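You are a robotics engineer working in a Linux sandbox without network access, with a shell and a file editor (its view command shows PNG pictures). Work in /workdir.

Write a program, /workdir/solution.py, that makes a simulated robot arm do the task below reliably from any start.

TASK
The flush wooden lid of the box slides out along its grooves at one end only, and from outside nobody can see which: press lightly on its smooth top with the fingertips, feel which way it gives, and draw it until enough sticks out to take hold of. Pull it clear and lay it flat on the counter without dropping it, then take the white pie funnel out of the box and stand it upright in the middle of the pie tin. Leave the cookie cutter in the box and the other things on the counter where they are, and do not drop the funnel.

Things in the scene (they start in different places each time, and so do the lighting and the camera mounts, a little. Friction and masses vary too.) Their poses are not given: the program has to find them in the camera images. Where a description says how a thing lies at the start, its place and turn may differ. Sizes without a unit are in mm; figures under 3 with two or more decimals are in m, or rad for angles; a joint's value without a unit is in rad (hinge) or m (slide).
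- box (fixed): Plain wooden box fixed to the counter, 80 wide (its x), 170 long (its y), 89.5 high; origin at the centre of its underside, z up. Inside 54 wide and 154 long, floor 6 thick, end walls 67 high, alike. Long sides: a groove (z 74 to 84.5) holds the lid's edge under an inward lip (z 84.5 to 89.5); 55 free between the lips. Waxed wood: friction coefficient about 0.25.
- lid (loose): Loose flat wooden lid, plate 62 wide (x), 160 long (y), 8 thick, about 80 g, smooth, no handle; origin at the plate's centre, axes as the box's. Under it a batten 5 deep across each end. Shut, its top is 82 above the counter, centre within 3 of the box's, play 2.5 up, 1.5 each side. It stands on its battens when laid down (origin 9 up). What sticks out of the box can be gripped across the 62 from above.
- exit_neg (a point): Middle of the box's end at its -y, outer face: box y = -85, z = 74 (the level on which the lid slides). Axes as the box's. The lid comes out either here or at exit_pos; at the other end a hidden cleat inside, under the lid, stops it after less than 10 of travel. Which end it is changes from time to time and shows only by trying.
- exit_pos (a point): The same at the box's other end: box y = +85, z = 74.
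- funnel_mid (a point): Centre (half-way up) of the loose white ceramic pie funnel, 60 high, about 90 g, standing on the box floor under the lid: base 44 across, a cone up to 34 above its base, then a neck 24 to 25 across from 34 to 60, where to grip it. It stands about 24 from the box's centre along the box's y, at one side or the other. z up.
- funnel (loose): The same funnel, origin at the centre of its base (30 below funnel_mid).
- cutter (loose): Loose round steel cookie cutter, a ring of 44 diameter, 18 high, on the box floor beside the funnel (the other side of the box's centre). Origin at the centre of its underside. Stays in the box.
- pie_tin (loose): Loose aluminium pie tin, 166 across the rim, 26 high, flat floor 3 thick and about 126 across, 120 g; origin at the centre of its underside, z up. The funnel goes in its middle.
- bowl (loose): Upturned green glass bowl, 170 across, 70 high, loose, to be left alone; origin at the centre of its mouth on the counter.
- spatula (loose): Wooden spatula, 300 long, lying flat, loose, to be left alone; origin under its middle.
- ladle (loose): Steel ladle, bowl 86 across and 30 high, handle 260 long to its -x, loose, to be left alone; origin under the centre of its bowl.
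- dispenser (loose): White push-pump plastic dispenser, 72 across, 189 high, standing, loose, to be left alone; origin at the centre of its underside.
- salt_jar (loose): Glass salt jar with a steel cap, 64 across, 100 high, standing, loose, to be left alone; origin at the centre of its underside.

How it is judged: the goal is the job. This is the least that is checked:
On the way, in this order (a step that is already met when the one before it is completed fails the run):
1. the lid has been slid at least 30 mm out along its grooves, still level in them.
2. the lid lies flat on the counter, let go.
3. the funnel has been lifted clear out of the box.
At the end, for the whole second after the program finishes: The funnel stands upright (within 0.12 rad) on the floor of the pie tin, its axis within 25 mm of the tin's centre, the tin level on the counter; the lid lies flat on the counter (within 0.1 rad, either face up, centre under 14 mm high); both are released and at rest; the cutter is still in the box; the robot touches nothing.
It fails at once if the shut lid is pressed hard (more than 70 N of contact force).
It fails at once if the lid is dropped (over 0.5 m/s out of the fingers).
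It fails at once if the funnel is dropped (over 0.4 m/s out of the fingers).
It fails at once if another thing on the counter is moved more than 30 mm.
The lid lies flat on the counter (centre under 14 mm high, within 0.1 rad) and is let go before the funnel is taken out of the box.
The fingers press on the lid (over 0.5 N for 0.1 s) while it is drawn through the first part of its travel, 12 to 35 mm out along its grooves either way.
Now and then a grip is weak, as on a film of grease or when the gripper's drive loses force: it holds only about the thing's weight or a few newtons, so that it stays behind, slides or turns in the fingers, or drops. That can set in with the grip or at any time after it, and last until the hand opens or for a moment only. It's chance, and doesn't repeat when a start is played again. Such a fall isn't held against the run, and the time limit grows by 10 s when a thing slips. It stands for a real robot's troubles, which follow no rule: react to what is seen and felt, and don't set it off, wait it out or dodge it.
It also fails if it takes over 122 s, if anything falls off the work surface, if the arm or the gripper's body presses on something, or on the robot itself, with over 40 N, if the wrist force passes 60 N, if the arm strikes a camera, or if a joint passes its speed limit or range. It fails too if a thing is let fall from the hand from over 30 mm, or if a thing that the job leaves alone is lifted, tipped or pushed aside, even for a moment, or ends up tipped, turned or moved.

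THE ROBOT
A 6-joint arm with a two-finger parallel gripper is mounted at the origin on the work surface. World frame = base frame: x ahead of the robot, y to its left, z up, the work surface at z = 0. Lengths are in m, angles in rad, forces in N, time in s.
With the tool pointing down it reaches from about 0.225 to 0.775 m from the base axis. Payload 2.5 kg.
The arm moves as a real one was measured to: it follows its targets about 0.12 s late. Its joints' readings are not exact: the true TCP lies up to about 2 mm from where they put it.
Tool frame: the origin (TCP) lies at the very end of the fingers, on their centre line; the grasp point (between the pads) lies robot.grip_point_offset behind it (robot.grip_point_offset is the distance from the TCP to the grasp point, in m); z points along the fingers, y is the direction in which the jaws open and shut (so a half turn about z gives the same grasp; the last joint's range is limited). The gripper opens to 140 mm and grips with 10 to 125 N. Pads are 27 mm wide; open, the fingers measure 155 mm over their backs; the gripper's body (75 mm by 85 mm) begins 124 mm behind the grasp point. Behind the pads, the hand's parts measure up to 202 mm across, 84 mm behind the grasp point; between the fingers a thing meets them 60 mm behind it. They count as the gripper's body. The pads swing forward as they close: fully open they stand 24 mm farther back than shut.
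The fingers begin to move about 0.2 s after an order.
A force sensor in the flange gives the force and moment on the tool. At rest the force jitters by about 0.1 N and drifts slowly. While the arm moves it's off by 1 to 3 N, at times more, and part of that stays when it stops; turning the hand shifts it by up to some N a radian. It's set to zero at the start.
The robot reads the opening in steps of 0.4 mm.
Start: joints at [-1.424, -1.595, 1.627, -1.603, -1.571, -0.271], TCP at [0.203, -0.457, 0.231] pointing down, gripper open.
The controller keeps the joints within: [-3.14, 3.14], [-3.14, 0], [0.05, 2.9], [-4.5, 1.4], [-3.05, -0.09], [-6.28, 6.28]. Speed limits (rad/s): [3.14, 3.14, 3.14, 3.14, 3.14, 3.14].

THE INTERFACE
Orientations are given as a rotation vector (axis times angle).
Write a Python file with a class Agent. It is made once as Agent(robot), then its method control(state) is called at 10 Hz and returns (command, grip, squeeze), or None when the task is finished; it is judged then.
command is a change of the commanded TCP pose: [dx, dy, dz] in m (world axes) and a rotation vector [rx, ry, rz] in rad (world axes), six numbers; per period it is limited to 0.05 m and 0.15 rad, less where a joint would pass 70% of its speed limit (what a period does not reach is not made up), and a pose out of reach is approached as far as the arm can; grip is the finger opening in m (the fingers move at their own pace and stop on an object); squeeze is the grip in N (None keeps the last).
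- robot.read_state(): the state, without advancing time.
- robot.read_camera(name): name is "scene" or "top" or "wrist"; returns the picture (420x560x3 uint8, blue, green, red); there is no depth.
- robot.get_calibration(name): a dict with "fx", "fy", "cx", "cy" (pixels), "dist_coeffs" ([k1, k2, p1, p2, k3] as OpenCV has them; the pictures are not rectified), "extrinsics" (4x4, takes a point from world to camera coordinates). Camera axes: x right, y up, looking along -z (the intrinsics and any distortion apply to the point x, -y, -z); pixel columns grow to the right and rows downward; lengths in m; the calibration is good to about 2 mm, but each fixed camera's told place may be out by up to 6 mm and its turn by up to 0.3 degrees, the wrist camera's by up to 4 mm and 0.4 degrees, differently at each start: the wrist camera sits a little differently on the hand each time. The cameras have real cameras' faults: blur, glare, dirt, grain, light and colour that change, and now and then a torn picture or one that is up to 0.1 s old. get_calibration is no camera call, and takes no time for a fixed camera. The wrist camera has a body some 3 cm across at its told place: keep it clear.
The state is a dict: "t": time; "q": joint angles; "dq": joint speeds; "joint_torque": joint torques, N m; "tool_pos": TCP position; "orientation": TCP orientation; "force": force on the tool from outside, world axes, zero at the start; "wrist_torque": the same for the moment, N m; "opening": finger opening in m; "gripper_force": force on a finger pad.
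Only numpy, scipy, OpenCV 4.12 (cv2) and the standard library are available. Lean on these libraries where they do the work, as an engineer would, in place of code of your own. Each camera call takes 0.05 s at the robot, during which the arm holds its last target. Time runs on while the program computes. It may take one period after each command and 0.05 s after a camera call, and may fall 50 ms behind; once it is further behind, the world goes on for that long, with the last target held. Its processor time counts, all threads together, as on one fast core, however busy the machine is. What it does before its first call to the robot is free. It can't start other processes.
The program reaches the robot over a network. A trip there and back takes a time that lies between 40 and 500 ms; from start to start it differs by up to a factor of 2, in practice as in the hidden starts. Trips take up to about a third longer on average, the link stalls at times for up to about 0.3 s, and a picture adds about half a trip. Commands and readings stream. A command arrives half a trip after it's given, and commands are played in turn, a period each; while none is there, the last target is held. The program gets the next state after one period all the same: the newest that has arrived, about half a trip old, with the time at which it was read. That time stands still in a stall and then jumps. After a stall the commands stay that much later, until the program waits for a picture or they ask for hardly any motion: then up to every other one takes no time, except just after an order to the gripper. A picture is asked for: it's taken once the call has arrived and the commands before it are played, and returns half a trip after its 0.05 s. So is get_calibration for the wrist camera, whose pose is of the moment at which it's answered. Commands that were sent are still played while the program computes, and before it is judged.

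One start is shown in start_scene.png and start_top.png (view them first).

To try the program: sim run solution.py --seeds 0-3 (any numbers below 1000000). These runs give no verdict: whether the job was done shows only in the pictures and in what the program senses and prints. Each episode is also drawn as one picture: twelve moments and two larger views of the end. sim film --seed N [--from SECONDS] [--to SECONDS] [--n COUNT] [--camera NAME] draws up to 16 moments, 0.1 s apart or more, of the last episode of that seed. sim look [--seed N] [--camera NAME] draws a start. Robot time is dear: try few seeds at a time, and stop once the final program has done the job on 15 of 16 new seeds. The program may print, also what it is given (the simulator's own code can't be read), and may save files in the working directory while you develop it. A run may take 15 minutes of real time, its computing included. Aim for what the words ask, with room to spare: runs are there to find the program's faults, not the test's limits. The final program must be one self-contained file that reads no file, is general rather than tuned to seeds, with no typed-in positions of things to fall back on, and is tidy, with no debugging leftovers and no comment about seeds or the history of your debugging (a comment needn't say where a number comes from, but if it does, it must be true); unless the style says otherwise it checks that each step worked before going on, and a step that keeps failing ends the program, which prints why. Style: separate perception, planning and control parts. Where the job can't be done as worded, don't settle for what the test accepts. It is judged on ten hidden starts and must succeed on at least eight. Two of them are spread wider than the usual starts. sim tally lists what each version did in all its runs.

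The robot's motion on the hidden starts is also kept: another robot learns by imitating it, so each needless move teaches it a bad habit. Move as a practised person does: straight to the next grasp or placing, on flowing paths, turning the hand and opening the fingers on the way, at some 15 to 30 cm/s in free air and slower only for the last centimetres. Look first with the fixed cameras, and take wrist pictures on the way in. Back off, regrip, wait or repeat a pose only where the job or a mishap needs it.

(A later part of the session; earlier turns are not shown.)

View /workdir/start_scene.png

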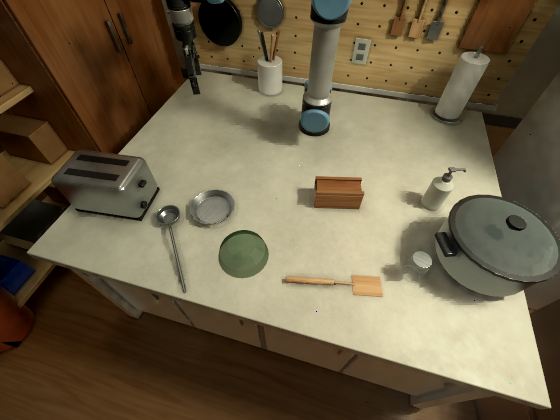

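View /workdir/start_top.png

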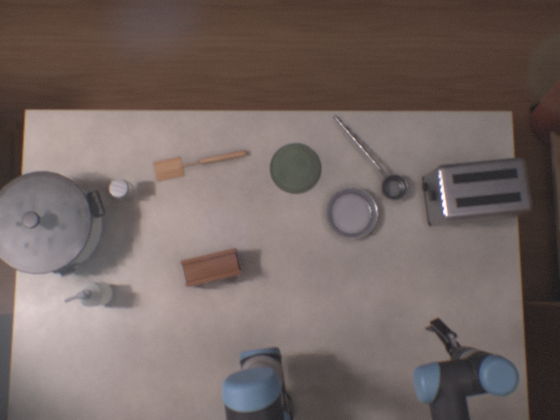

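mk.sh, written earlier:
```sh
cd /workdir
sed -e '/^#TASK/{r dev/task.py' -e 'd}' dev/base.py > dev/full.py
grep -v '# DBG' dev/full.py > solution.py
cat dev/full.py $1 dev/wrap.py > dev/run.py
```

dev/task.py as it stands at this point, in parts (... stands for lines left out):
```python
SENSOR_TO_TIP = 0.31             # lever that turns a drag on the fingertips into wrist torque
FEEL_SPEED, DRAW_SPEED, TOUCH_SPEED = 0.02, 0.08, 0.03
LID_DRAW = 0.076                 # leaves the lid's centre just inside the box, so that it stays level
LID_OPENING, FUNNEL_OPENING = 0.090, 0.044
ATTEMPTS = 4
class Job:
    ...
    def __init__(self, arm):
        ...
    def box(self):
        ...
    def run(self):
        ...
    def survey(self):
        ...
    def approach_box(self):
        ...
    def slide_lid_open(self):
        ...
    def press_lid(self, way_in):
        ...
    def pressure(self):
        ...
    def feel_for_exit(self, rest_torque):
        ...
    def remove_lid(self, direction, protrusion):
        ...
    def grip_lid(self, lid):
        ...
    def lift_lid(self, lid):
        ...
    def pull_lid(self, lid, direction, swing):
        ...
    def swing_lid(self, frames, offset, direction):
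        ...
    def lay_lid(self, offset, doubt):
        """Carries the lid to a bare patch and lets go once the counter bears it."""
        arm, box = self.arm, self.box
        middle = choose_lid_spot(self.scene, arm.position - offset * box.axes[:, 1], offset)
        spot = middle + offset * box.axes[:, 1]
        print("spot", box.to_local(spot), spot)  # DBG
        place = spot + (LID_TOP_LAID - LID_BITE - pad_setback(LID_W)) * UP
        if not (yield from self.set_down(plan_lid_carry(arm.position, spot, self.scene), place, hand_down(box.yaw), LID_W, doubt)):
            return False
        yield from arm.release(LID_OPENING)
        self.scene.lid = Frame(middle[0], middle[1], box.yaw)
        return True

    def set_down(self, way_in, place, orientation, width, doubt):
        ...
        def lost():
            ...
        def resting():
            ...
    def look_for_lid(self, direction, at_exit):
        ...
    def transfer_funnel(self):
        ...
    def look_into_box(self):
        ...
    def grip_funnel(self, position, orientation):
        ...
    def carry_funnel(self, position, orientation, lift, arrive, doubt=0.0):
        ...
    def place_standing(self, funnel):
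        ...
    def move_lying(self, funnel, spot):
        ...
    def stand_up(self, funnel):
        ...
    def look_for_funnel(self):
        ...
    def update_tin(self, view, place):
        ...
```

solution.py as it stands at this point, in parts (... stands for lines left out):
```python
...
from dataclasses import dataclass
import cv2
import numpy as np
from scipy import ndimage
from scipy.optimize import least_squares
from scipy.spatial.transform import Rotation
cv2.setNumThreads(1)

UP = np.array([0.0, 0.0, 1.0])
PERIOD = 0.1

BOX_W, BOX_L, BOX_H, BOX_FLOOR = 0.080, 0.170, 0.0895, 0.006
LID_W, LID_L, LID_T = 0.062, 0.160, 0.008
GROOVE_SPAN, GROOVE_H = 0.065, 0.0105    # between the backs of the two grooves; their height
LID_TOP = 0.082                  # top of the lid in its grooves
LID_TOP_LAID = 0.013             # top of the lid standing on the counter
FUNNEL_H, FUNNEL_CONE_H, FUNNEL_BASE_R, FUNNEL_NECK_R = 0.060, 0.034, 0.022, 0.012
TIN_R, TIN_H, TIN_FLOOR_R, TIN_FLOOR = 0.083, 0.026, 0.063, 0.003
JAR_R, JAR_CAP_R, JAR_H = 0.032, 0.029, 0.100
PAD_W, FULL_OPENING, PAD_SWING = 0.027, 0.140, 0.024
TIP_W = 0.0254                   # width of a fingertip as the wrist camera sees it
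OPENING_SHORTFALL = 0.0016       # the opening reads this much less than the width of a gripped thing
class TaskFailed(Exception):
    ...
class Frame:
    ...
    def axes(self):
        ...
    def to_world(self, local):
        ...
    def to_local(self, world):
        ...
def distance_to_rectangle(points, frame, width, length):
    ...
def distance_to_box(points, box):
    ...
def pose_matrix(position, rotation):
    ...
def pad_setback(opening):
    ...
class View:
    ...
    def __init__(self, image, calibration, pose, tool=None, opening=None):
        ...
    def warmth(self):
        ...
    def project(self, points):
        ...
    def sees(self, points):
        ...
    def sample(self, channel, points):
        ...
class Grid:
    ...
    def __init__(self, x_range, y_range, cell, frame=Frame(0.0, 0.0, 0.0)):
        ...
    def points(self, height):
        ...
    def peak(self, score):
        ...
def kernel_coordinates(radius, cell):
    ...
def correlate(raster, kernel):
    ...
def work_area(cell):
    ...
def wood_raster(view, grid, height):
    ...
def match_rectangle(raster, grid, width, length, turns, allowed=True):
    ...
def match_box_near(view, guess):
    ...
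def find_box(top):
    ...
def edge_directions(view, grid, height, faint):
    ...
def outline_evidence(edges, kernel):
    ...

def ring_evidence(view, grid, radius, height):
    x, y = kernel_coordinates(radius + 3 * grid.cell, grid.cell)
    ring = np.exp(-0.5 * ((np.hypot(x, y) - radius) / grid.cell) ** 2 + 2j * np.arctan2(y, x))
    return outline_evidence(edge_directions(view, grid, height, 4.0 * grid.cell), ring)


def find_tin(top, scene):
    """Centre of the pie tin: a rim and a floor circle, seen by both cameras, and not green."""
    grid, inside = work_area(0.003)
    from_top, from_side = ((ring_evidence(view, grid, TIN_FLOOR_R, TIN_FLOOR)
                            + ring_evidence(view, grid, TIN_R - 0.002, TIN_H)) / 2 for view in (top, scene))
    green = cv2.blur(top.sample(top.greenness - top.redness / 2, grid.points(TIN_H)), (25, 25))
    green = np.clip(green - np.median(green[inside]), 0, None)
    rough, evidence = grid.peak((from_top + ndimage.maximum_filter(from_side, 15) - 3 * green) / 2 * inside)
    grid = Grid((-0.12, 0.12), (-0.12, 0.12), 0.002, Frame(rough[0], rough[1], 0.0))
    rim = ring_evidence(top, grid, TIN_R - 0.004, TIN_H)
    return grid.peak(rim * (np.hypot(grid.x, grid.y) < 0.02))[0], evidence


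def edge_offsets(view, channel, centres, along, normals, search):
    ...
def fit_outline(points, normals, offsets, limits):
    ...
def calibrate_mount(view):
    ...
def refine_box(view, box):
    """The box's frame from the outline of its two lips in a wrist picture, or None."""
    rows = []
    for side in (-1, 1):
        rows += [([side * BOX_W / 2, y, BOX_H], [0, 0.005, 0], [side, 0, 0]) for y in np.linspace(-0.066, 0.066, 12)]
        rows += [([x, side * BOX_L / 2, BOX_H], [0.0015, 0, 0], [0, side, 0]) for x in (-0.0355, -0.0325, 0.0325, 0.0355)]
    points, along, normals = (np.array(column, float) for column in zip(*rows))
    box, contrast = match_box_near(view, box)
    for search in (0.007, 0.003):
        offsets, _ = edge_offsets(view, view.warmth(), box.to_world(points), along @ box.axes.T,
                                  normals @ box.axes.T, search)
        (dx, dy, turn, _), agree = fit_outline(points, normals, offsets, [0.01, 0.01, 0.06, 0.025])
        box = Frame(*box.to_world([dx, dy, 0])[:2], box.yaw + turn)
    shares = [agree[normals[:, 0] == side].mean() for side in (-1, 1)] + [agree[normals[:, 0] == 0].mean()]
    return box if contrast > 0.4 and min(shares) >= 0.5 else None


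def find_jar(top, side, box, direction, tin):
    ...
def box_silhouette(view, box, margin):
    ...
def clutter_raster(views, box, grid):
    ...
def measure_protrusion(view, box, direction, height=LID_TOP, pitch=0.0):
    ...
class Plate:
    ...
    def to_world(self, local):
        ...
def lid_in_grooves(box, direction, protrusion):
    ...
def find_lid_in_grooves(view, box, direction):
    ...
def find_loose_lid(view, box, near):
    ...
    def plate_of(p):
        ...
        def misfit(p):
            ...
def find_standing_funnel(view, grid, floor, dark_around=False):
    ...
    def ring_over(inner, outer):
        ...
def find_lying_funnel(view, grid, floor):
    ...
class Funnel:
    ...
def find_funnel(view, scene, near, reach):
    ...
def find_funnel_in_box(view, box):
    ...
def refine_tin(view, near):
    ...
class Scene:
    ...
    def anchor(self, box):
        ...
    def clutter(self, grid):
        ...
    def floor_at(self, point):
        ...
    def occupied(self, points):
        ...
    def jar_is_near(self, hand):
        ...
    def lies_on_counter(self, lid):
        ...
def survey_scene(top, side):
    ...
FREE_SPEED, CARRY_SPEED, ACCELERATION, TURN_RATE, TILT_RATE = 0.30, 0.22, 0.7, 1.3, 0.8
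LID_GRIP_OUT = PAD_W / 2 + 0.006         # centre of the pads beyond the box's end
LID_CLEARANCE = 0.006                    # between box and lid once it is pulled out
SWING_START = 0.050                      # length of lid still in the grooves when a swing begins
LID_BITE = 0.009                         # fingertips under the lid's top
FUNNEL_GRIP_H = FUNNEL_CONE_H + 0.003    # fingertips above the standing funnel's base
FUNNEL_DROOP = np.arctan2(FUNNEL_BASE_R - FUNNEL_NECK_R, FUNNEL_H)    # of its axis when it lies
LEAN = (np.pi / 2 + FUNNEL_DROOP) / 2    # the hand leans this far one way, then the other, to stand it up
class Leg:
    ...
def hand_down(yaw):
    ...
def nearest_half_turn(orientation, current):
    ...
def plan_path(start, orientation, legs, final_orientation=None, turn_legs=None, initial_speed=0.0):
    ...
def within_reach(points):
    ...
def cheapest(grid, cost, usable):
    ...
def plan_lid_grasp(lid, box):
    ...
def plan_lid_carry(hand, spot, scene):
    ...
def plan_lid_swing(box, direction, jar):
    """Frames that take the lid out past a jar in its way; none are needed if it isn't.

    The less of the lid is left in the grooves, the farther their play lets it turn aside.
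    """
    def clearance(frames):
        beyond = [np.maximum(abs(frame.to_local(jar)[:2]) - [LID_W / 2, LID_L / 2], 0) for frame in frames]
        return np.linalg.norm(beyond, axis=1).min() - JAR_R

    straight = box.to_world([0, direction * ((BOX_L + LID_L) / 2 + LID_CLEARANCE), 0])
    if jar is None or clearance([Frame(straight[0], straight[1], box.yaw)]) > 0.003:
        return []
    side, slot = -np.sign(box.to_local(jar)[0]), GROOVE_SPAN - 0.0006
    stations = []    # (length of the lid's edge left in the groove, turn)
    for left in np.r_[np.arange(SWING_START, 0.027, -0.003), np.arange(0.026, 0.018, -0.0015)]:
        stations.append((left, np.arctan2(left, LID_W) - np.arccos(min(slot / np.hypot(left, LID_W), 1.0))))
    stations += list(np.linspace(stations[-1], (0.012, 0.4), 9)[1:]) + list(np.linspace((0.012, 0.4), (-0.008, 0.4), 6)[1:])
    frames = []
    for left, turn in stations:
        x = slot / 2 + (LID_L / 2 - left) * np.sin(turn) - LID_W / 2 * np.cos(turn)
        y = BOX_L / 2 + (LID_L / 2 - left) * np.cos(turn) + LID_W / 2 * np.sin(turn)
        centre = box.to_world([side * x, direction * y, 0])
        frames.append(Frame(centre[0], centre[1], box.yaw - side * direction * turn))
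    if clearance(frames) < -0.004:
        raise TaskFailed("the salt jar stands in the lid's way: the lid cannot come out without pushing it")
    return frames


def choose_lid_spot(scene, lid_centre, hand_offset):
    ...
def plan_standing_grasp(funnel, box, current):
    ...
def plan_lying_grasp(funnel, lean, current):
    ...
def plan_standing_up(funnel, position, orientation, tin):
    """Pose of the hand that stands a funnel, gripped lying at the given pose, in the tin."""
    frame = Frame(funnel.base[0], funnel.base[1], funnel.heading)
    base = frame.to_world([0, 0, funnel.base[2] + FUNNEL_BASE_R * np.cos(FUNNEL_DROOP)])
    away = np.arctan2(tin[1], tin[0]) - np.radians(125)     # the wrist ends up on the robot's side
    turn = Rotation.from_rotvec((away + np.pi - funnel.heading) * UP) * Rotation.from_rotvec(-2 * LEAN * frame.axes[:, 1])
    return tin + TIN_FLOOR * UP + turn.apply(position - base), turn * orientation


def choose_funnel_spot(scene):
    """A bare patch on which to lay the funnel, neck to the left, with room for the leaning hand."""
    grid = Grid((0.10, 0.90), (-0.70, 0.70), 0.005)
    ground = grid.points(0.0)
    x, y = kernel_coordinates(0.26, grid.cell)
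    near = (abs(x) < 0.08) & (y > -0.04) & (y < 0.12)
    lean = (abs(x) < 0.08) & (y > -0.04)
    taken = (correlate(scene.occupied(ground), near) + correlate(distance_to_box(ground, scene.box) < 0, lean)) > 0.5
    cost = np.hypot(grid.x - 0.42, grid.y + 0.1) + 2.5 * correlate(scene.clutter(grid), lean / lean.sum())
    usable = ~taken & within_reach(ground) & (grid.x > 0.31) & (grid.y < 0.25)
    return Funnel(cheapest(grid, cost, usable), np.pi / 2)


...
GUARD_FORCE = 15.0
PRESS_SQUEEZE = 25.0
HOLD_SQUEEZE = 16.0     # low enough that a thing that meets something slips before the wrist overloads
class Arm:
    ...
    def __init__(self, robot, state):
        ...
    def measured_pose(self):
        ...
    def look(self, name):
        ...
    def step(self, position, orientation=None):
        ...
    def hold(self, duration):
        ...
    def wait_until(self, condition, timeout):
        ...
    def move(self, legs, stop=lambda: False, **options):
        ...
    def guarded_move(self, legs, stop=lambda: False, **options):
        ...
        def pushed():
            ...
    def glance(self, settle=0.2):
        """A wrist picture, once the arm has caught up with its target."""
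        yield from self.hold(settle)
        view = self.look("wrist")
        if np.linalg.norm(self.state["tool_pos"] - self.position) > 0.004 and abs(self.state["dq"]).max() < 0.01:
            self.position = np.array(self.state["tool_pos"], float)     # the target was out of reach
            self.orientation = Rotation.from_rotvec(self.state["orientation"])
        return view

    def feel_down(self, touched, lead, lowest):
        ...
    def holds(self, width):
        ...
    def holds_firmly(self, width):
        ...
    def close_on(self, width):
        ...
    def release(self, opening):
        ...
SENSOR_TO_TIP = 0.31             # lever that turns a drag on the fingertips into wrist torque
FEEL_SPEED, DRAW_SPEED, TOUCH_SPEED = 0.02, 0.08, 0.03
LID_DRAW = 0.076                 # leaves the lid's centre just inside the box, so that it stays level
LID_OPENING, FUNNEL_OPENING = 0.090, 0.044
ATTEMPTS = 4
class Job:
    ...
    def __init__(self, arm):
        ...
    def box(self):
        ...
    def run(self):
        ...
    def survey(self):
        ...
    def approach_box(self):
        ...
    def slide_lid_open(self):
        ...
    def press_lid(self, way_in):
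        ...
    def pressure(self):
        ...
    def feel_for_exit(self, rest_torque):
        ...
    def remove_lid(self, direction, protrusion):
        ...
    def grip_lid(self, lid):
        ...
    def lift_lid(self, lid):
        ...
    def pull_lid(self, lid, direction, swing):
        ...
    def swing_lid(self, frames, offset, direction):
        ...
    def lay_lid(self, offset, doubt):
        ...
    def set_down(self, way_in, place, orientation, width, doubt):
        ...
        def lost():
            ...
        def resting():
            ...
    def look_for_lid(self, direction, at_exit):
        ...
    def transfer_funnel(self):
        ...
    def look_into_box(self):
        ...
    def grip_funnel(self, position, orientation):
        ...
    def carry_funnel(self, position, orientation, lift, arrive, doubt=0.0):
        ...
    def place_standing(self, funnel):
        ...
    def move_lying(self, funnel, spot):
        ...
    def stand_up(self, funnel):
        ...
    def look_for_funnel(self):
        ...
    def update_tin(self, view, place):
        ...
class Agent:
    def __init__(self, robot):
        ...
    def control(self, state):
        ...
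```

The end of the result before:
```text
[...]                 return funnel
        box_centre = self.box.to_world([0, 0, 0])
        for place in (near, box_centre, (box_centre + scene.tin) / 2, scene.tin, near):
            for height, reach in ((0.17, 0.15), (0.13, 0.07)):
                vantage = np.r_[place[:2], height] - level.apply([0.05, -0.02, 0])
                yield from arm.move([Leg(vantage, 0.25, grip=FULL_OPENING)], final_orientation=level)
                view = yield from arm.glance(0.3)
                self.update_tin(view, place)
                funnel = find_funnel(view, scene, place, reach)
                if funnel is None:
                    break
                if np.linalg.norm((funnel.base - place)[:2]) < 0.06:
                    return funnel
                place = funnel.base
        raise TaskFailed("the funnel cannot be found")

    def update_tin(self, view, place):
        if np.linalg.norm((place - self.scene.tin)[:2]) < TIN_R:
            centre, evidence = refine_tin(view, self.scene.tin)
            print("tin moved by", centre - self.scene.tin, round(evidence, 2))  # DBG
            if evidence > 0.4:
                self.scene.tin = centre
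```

```bash
cd /workdir && cp dev/base.py dev/base_bak.py && cp dev/task.py dev/task_bak.py && python3 - <<'E'
def sub(path, pairs):
    s=open(path).read()
    for a,b in pairs:
        assert s.count(a)==1,(a,s.count(a))
        s=s.replace(a,b)
    open(path,'w').write(s)
sub('dev/base.py',[
('''GROOVE_SPAN, GROOVE_H = 0.065, 0.0105    # between the backs of the two grooves; their height
''','''GROOVE_SPAN = 0.065              # between the backs of the two grooves
GROOVE_H = 0.0105
'''),
('def find_tin(top, scene):','def find_tin(top, side):'),
('/ 2 for view in (top, scene))','/ 2 for view in (top, side))'),
('''        rows += [([x, side * BOX_L / 2, BOX_H], [0.0015, 0, 0], [0, side, 0]) for x in (-0.0355, -0.0325, 0.0325, 0.0355)]
''','''        rows += [([x, side * BOX_L / 2, BOX_H], [0.0015, 0, 0], [0, side, 0])
                 for x in (-0.0355, -0.0325, 0.0325, 0.0355)]
'''),
('''    side, slot = -np.sign(box.to_local(jar)[0]), GROOVE_SPAN - 0.0006
''','''    side, slot = -np.copysign(1.0, box.to_local(jar)[0]), GROOVE_SPAN - 0.0006
'''),
('''    stations += list(np.linspace(stations[-1], (0.012, 0.4), 9)[1:]) + list(np.linspace((0.012, 0.4), (-0.008, 0.4), 6)[1:])
''','''    stations += list(np.linspace(stations[-1], (0.012, 0.4), 9)[1:])
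    stations += list(np.linspace(stations[-1], (-0.008, 0.4), 6)[1:])
'''),
('''    turn = Rotation.from_rotvec((away + np.pi - funnel.heading) * UP) * Rotation.from_rotvec(-2 * LEAN * frame.axes[:, 1])
''','''    tilt = Rotation.from_rotvec(-2 * LEAN * frame.axes[:, 1])
    turn = Rotation.from_rotvec((away + np.pi - funnel.heading) * UP) * tilt
'''),
('''    cost = np.hypot(grid.x - 0.42, grid.y + 0.1) + 2.5 * correlate(scene.clutter(grid), lean / lean.sum())
''','''    strain = np.hypot(grid.x - 0.42, grid.y + 0.1)    # distance from where the arm leans its hand most easily
    cost = strain + 2.5 * correlate(scene.clutter(grid), lean / lean.sum())
'''),
('''        view = self.look("wrist")
        if np.linalg''','''        view = self.look("wrist")
        if abs(self.state["dq"]).max() > 0.02:
            yield from self.hold(0.2)
            view = self.look("wrist")
        if np.linalg'''),
])
sub('dev/task.py',[
('''        if not (yield from self.set_down(plan_lid_carry(arm.position, spot, self.scene), place, hand_down(box.yaw), LID_W, doubt)):
''','''        way = plan_lid_carry(arm.position, spot, self.scene)
        if not (yield from self.set_down(way, place, hand_down(box.yaw), LID_W, doubt)):
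'''),
])
E
cat dev/wrap.py; ls -t data/r_*.pkl | head -10
```

```text

import pickle as _pk, glob as _gl
_A=Agent
class _Rob:
    def __init__(s,r): s.r=r; s.pics=[]; s.cal={}
    def get_calibration(s,n): s.cal[n]=s.r.get_calibration(n); return s.cal[n]
    def read_state(s): return s.r.read_state()
    def read_camera(s,n):
        im=s.r.read_camera(n); s.pics.append((n,im,s.r.read_state())); return im
class Agent(_A):
    def __init__(s,r): s.rr=_Rob(r); s.log=[]; super().__init__(s.rr)
    def control(s,st):
        try: c=super().control(st)
        except Exception:
            import traceback; print(traceback.format_exc()); c=None
        s.log.append((st,c))
        if not hasattr(s,'fn'): s.fn='/workdir/data/r_%06d.pkl'%int(abs(s.rr.cal['top']['extrinsics'][0,3])*1e8%1e6); print(s.fn)
        if c is None or len(s.log)%50==0: _pk.dump((s.log,s.rr.pics,s.rr.cal),open(s.fn,'wb'))
        return c
data/r_243455.pkl
data/r_995731.pkl
data/r_088782.pkl
data/r_320525.pkl
data/r_631182.pkl
data/r_881274.pkl
data/r_954923.pkl
data/r_176866.pkl
data/r_290878.pkl
data/r_193405.pkl
```

```bash
cd /workdir && python3 - <<'E'
import pickle,glob,os,numpy as np
for f in sorted(glob.glob('data/r_*.pkl'),key=os.path.getmtime)[-14:]:
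    log,pics,cal=pickle.load(open(f,'rb'))
    print(f,[ (round(float(s['t']),1),round(float(abs(s['dq']).max()),3)) for n,i,s in pics if n=='wrist'])
E
sh dev/mk.sh; awk 'length>120{print FILENAME": "FNR}' solution.py; python3 -m pyflakes solution.py 2>&1 | head; grep -n "print(" solution.py
```

```text
data/r_328887.pkl [(4.9, 0.003), (10.2, 0.002), (13.2, 0.003), (19.2, 0.003), (28.0, 0.002)]
data/r_392416.pkl [(4.6, 0.002), (9.6, 0.003), (13.2, 0.003), (14.3, 0.004), (16.7, 0.003), (18.6, 0.002), (23.3, 0.001), (24.4, 0.002), (26.7, 0.004), (28.1, 0.002), (31.7, 0.003), (32.6, 0.002), (35.1, 0.003), (36.6, 0.002), (40.1, 0.007)]
data/r_742616.pkl [(4.9, 0.003), (10.1, 0.003), (13.9, 0.003), (16.4, 0.002), (18.6, 0.002), (21.1, 0.003), (26.3, 0.003), (29.1, 0.004), (36.7, 0.003), (47.8, 0.002)]
data/r_661746.pkl [(4.7, 0.002), (9.5, 0.003), (13.1, 0.003), (17.4, 0.003), (18.4, 0.004), (20.8, 0.002), (24.2, 0.001), (31.4, 0.002), (43.3, 0.002)]
data/r_193405.pkl [(5.3, 0.003), (11.1, 0.002), (14.2, 0.004), (20.5, 0.003), (29.9, 0.003)]
data/r_290878.pkl [(4.8, 0.002), (10.2, 0.001), (13.0, 0.003), (19.9, 0.003), (28.2, 0.002)]
data/r_176866.pkl [(4.6, 0.002), (9.7, 0.002), (12.5, 0.004), (18.4, 0.009), (26.1, 0.003)]
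data/r_954923.pkl [(4.8, 0.003), (10.5, 0.004), (13.5, 0.003), (18.9, 0.002), (22.5, 0.003), (30.9, 0.003)]
data/r_881274.pkl [(4.8, 0.001), (10.3, 0.002), (13.3, 0.002), (18.4, 0.003), (26.3, 0.003)]
data/r_631182.pkl [(5.3, 0.003), (11.0, 0.002), (14.3, 0.001), (21.2, 0.002), (29.6, 0.003)]
data/r_320525.pkl [(4.8, 0.002), (10.2, 0.003), (13.2, 0.002), (18.3, 0.002), (27.1, 0.003)]
data/r_088782.pkl [(4.5, 0.002), (9.6, 0.002), (12.3, 0.002), (17.1, 0.004), (25.0, 0.002)]
data/r_995731.pkl [(4.0, 0.002), (9.0, 0.003), (11.7, 0.002), (16.0, 0.004), (28.6, 0.003), (40.6, 0.003), (42.3, 0.002), (55.0, 0.004)]
data/r_243455.pkl [(5.2, 0.003), (10.4, 0.002), (13.0, 0.002), (22.4, 0.003), (35.1, 0.002), (47.0, 0.002), (48.8, 0.004), (63.5, 0.002)]
904:            print("The grip is weak; gripping again.")
1043:            print("The lid slipped; taking it again.")
1181:                print("The funnel slipped; looking for it.")
1283:            print("Done: the lid lies on the counter and the funnel stands in the tin.")
1285:            print(f"Stopped: {reason}")
```

```bash
cd /workdir && sim run solution.py --seeds 300-303; sim tally | tail -3; ls -t pics | head -5
```

```text
seed 300: ran (33.36 s, 0.55 s of it while the program computed)
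  peaks (forces smoothed over 0.04 s; joint_speed as a share of its limit): {'wrist_N': 13.42, 'joint_speed': 0.33}
  printed:
    Done: the lid lies on the counter and the funnel stands in the tin.
seed 301: ran (28.33 s, 0.21 s of it while the program computed)
  peaks (forces smoothed over 0.04 s; joint_speed as a share of its limit): {'wrist_N': 10.62, 'joint_speed': 0.31}
  printed:
    Done: the lid lies on the counter and the funnel stands in the tin.
seed 302: ran (27.92 s, 0.49 s of it while the program computed)
  peaks (forces smoothed over 0.04 s; joint_speed as a share of its limit): {'wrist_N': 8.38, 'joint_speed': 0.5}
  printed:
    Done: the lid lies on the counter and the funnel stands in the tin.
seed 303: ran (25.25 s, 0.52 s of it while the program computed)
  peaks (forces smoothed over 0.04 s; joint_speed as a share of its limit): {'wrist_N': 14.92, 'joint_speed': 0.52}
  printed:
    Done: the lid lies on the counter and the funnel stands in the tin.
seed 300 drawn, picture: /workdir/pics/film_38_300.png
seed 301 drawn, picture: /workdir/pics/film_38_301.png
seed 302 drawn, picture: /workdir/pics/film_38_302.png
seed 303 drawn, picture: /workdir/pics/film_38_303.png
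4 run
version 10, dev/run.py: 8 runs, on seeds 200-207; peak wrist force 16 N, highest fall 0 mm, largest shift of a thing to be left alone 0 mm
version 11, dev/run.py: 2 runs, on seeds 11,29; peak wrist force 17 N, highest fall 0 mm, largest shift of a thing to be left alone 0 mm
version 12, solution.py as it stands: 4 runs, on seeds 300-303; peak wrist force 15 N, highest fall 0 mm, largest shift of a thing to be left alone 0 mm
film_38_303.png
film_38_302.png
film_38_301.png
film_38_300.png
film_34_29.png
```

View /workdir/pics/film_38_300.png

View /workdir/pics/film_38_301.png

View /workdir/pics/film_38_302.png

View /workdir/pics/film_38_303.png

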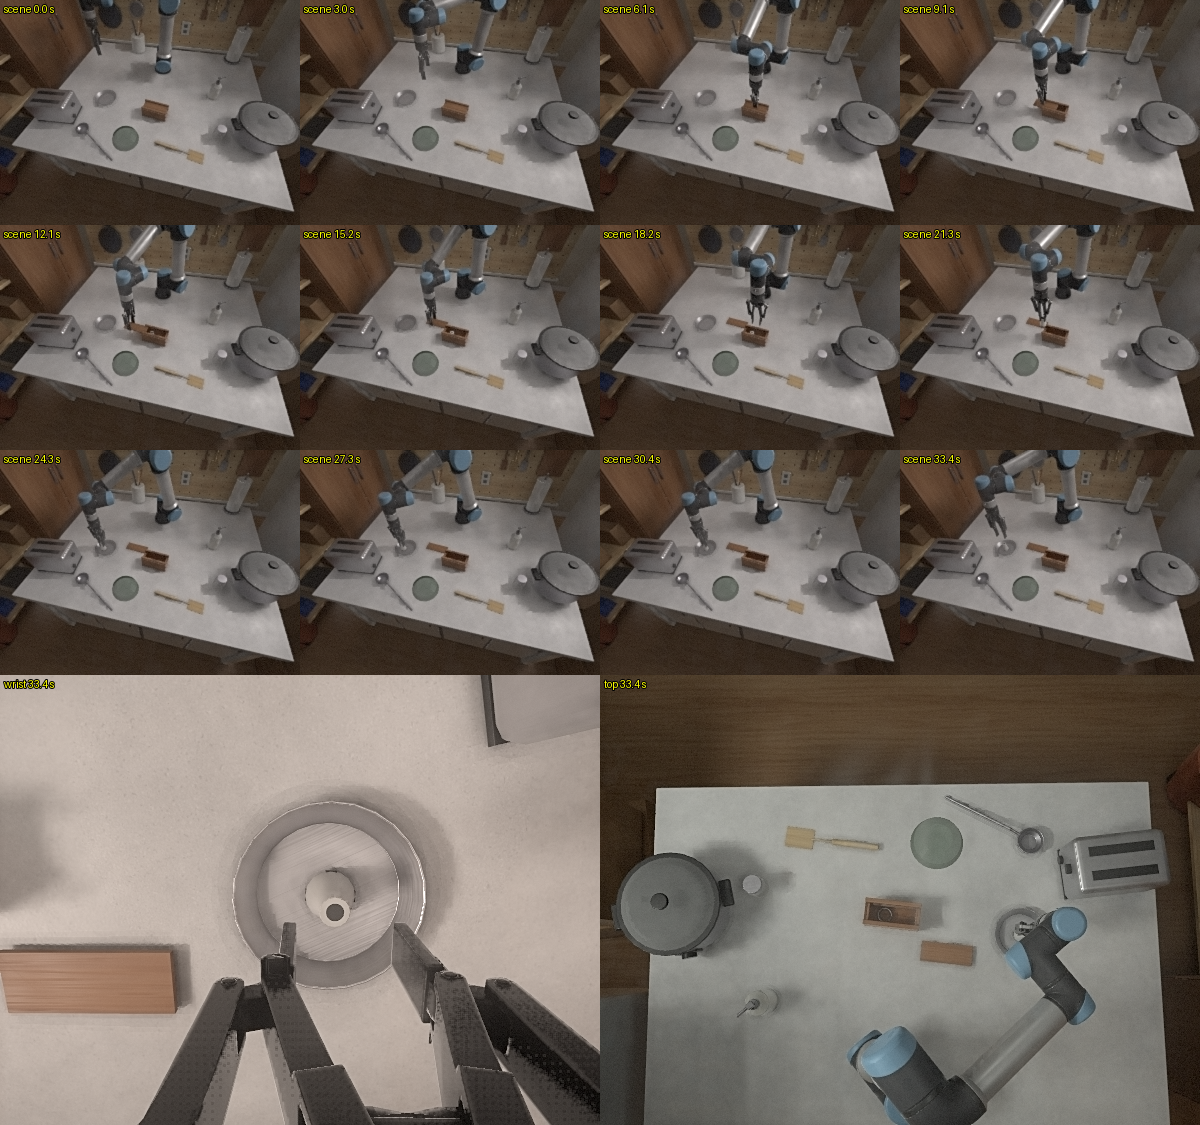

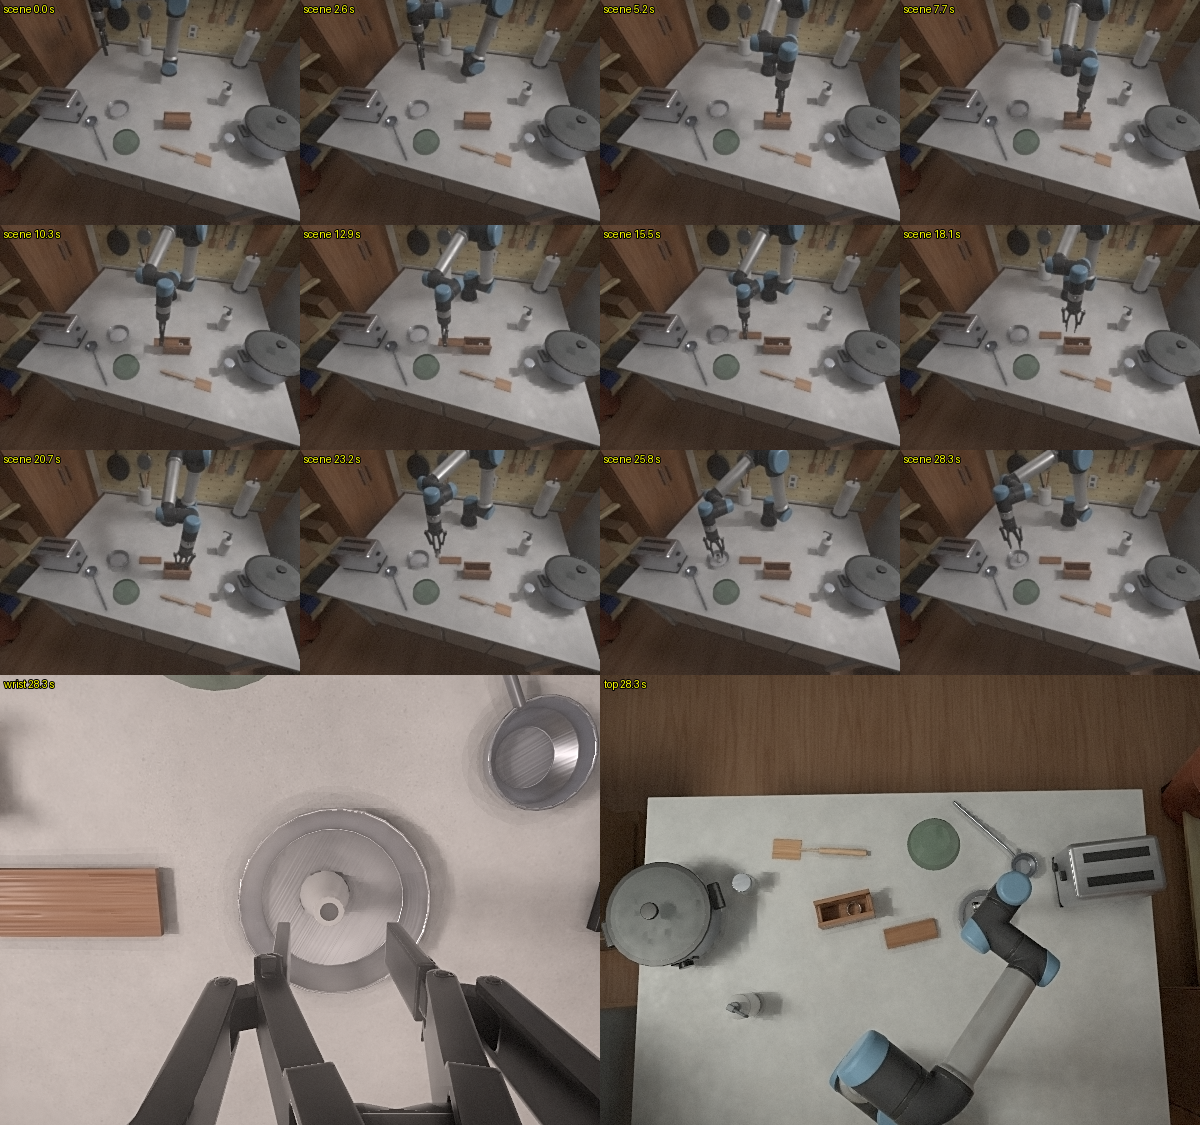

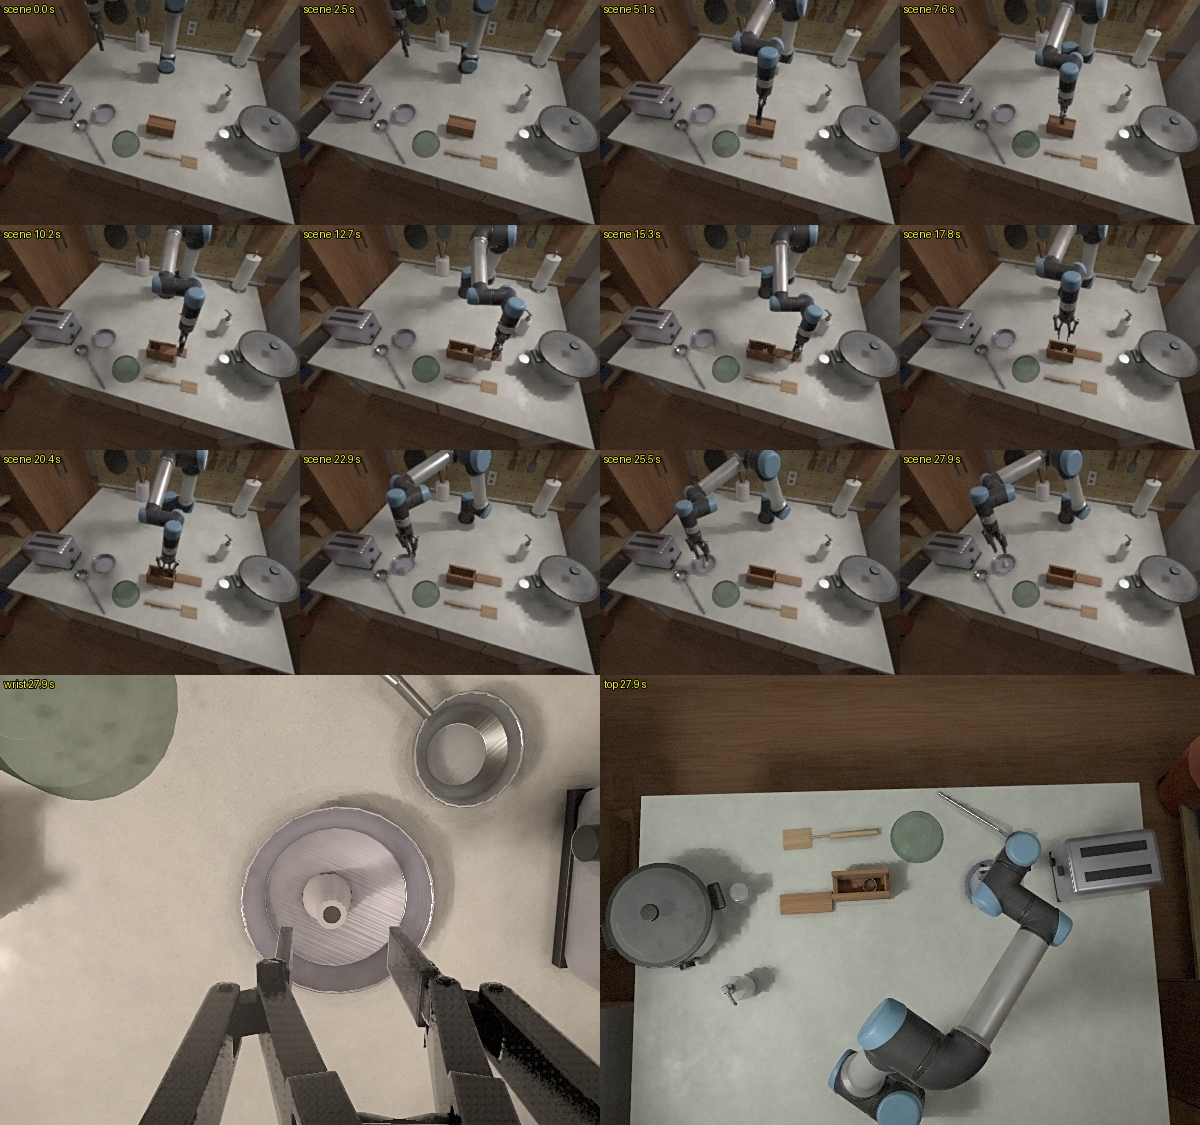

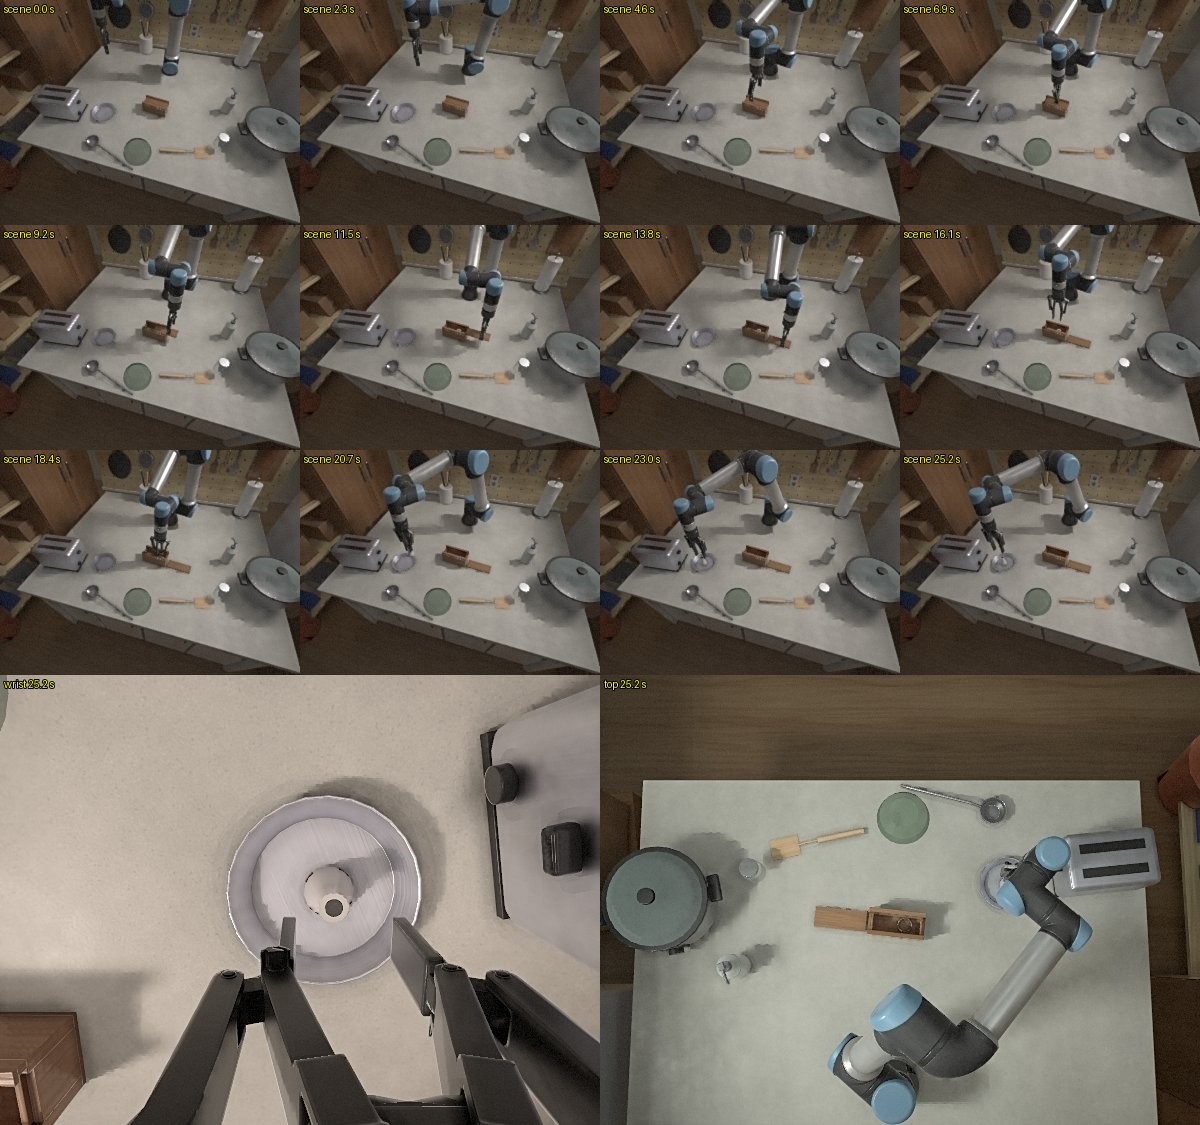

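```bash
cd /workdir && sim film --seed 300 --from 22.5 --to 32.5 --n 16 --camera wrist
```

```text
picture: /workdir/pics/part_5_300.png
```

View /workdir/pics/part_5_300.png

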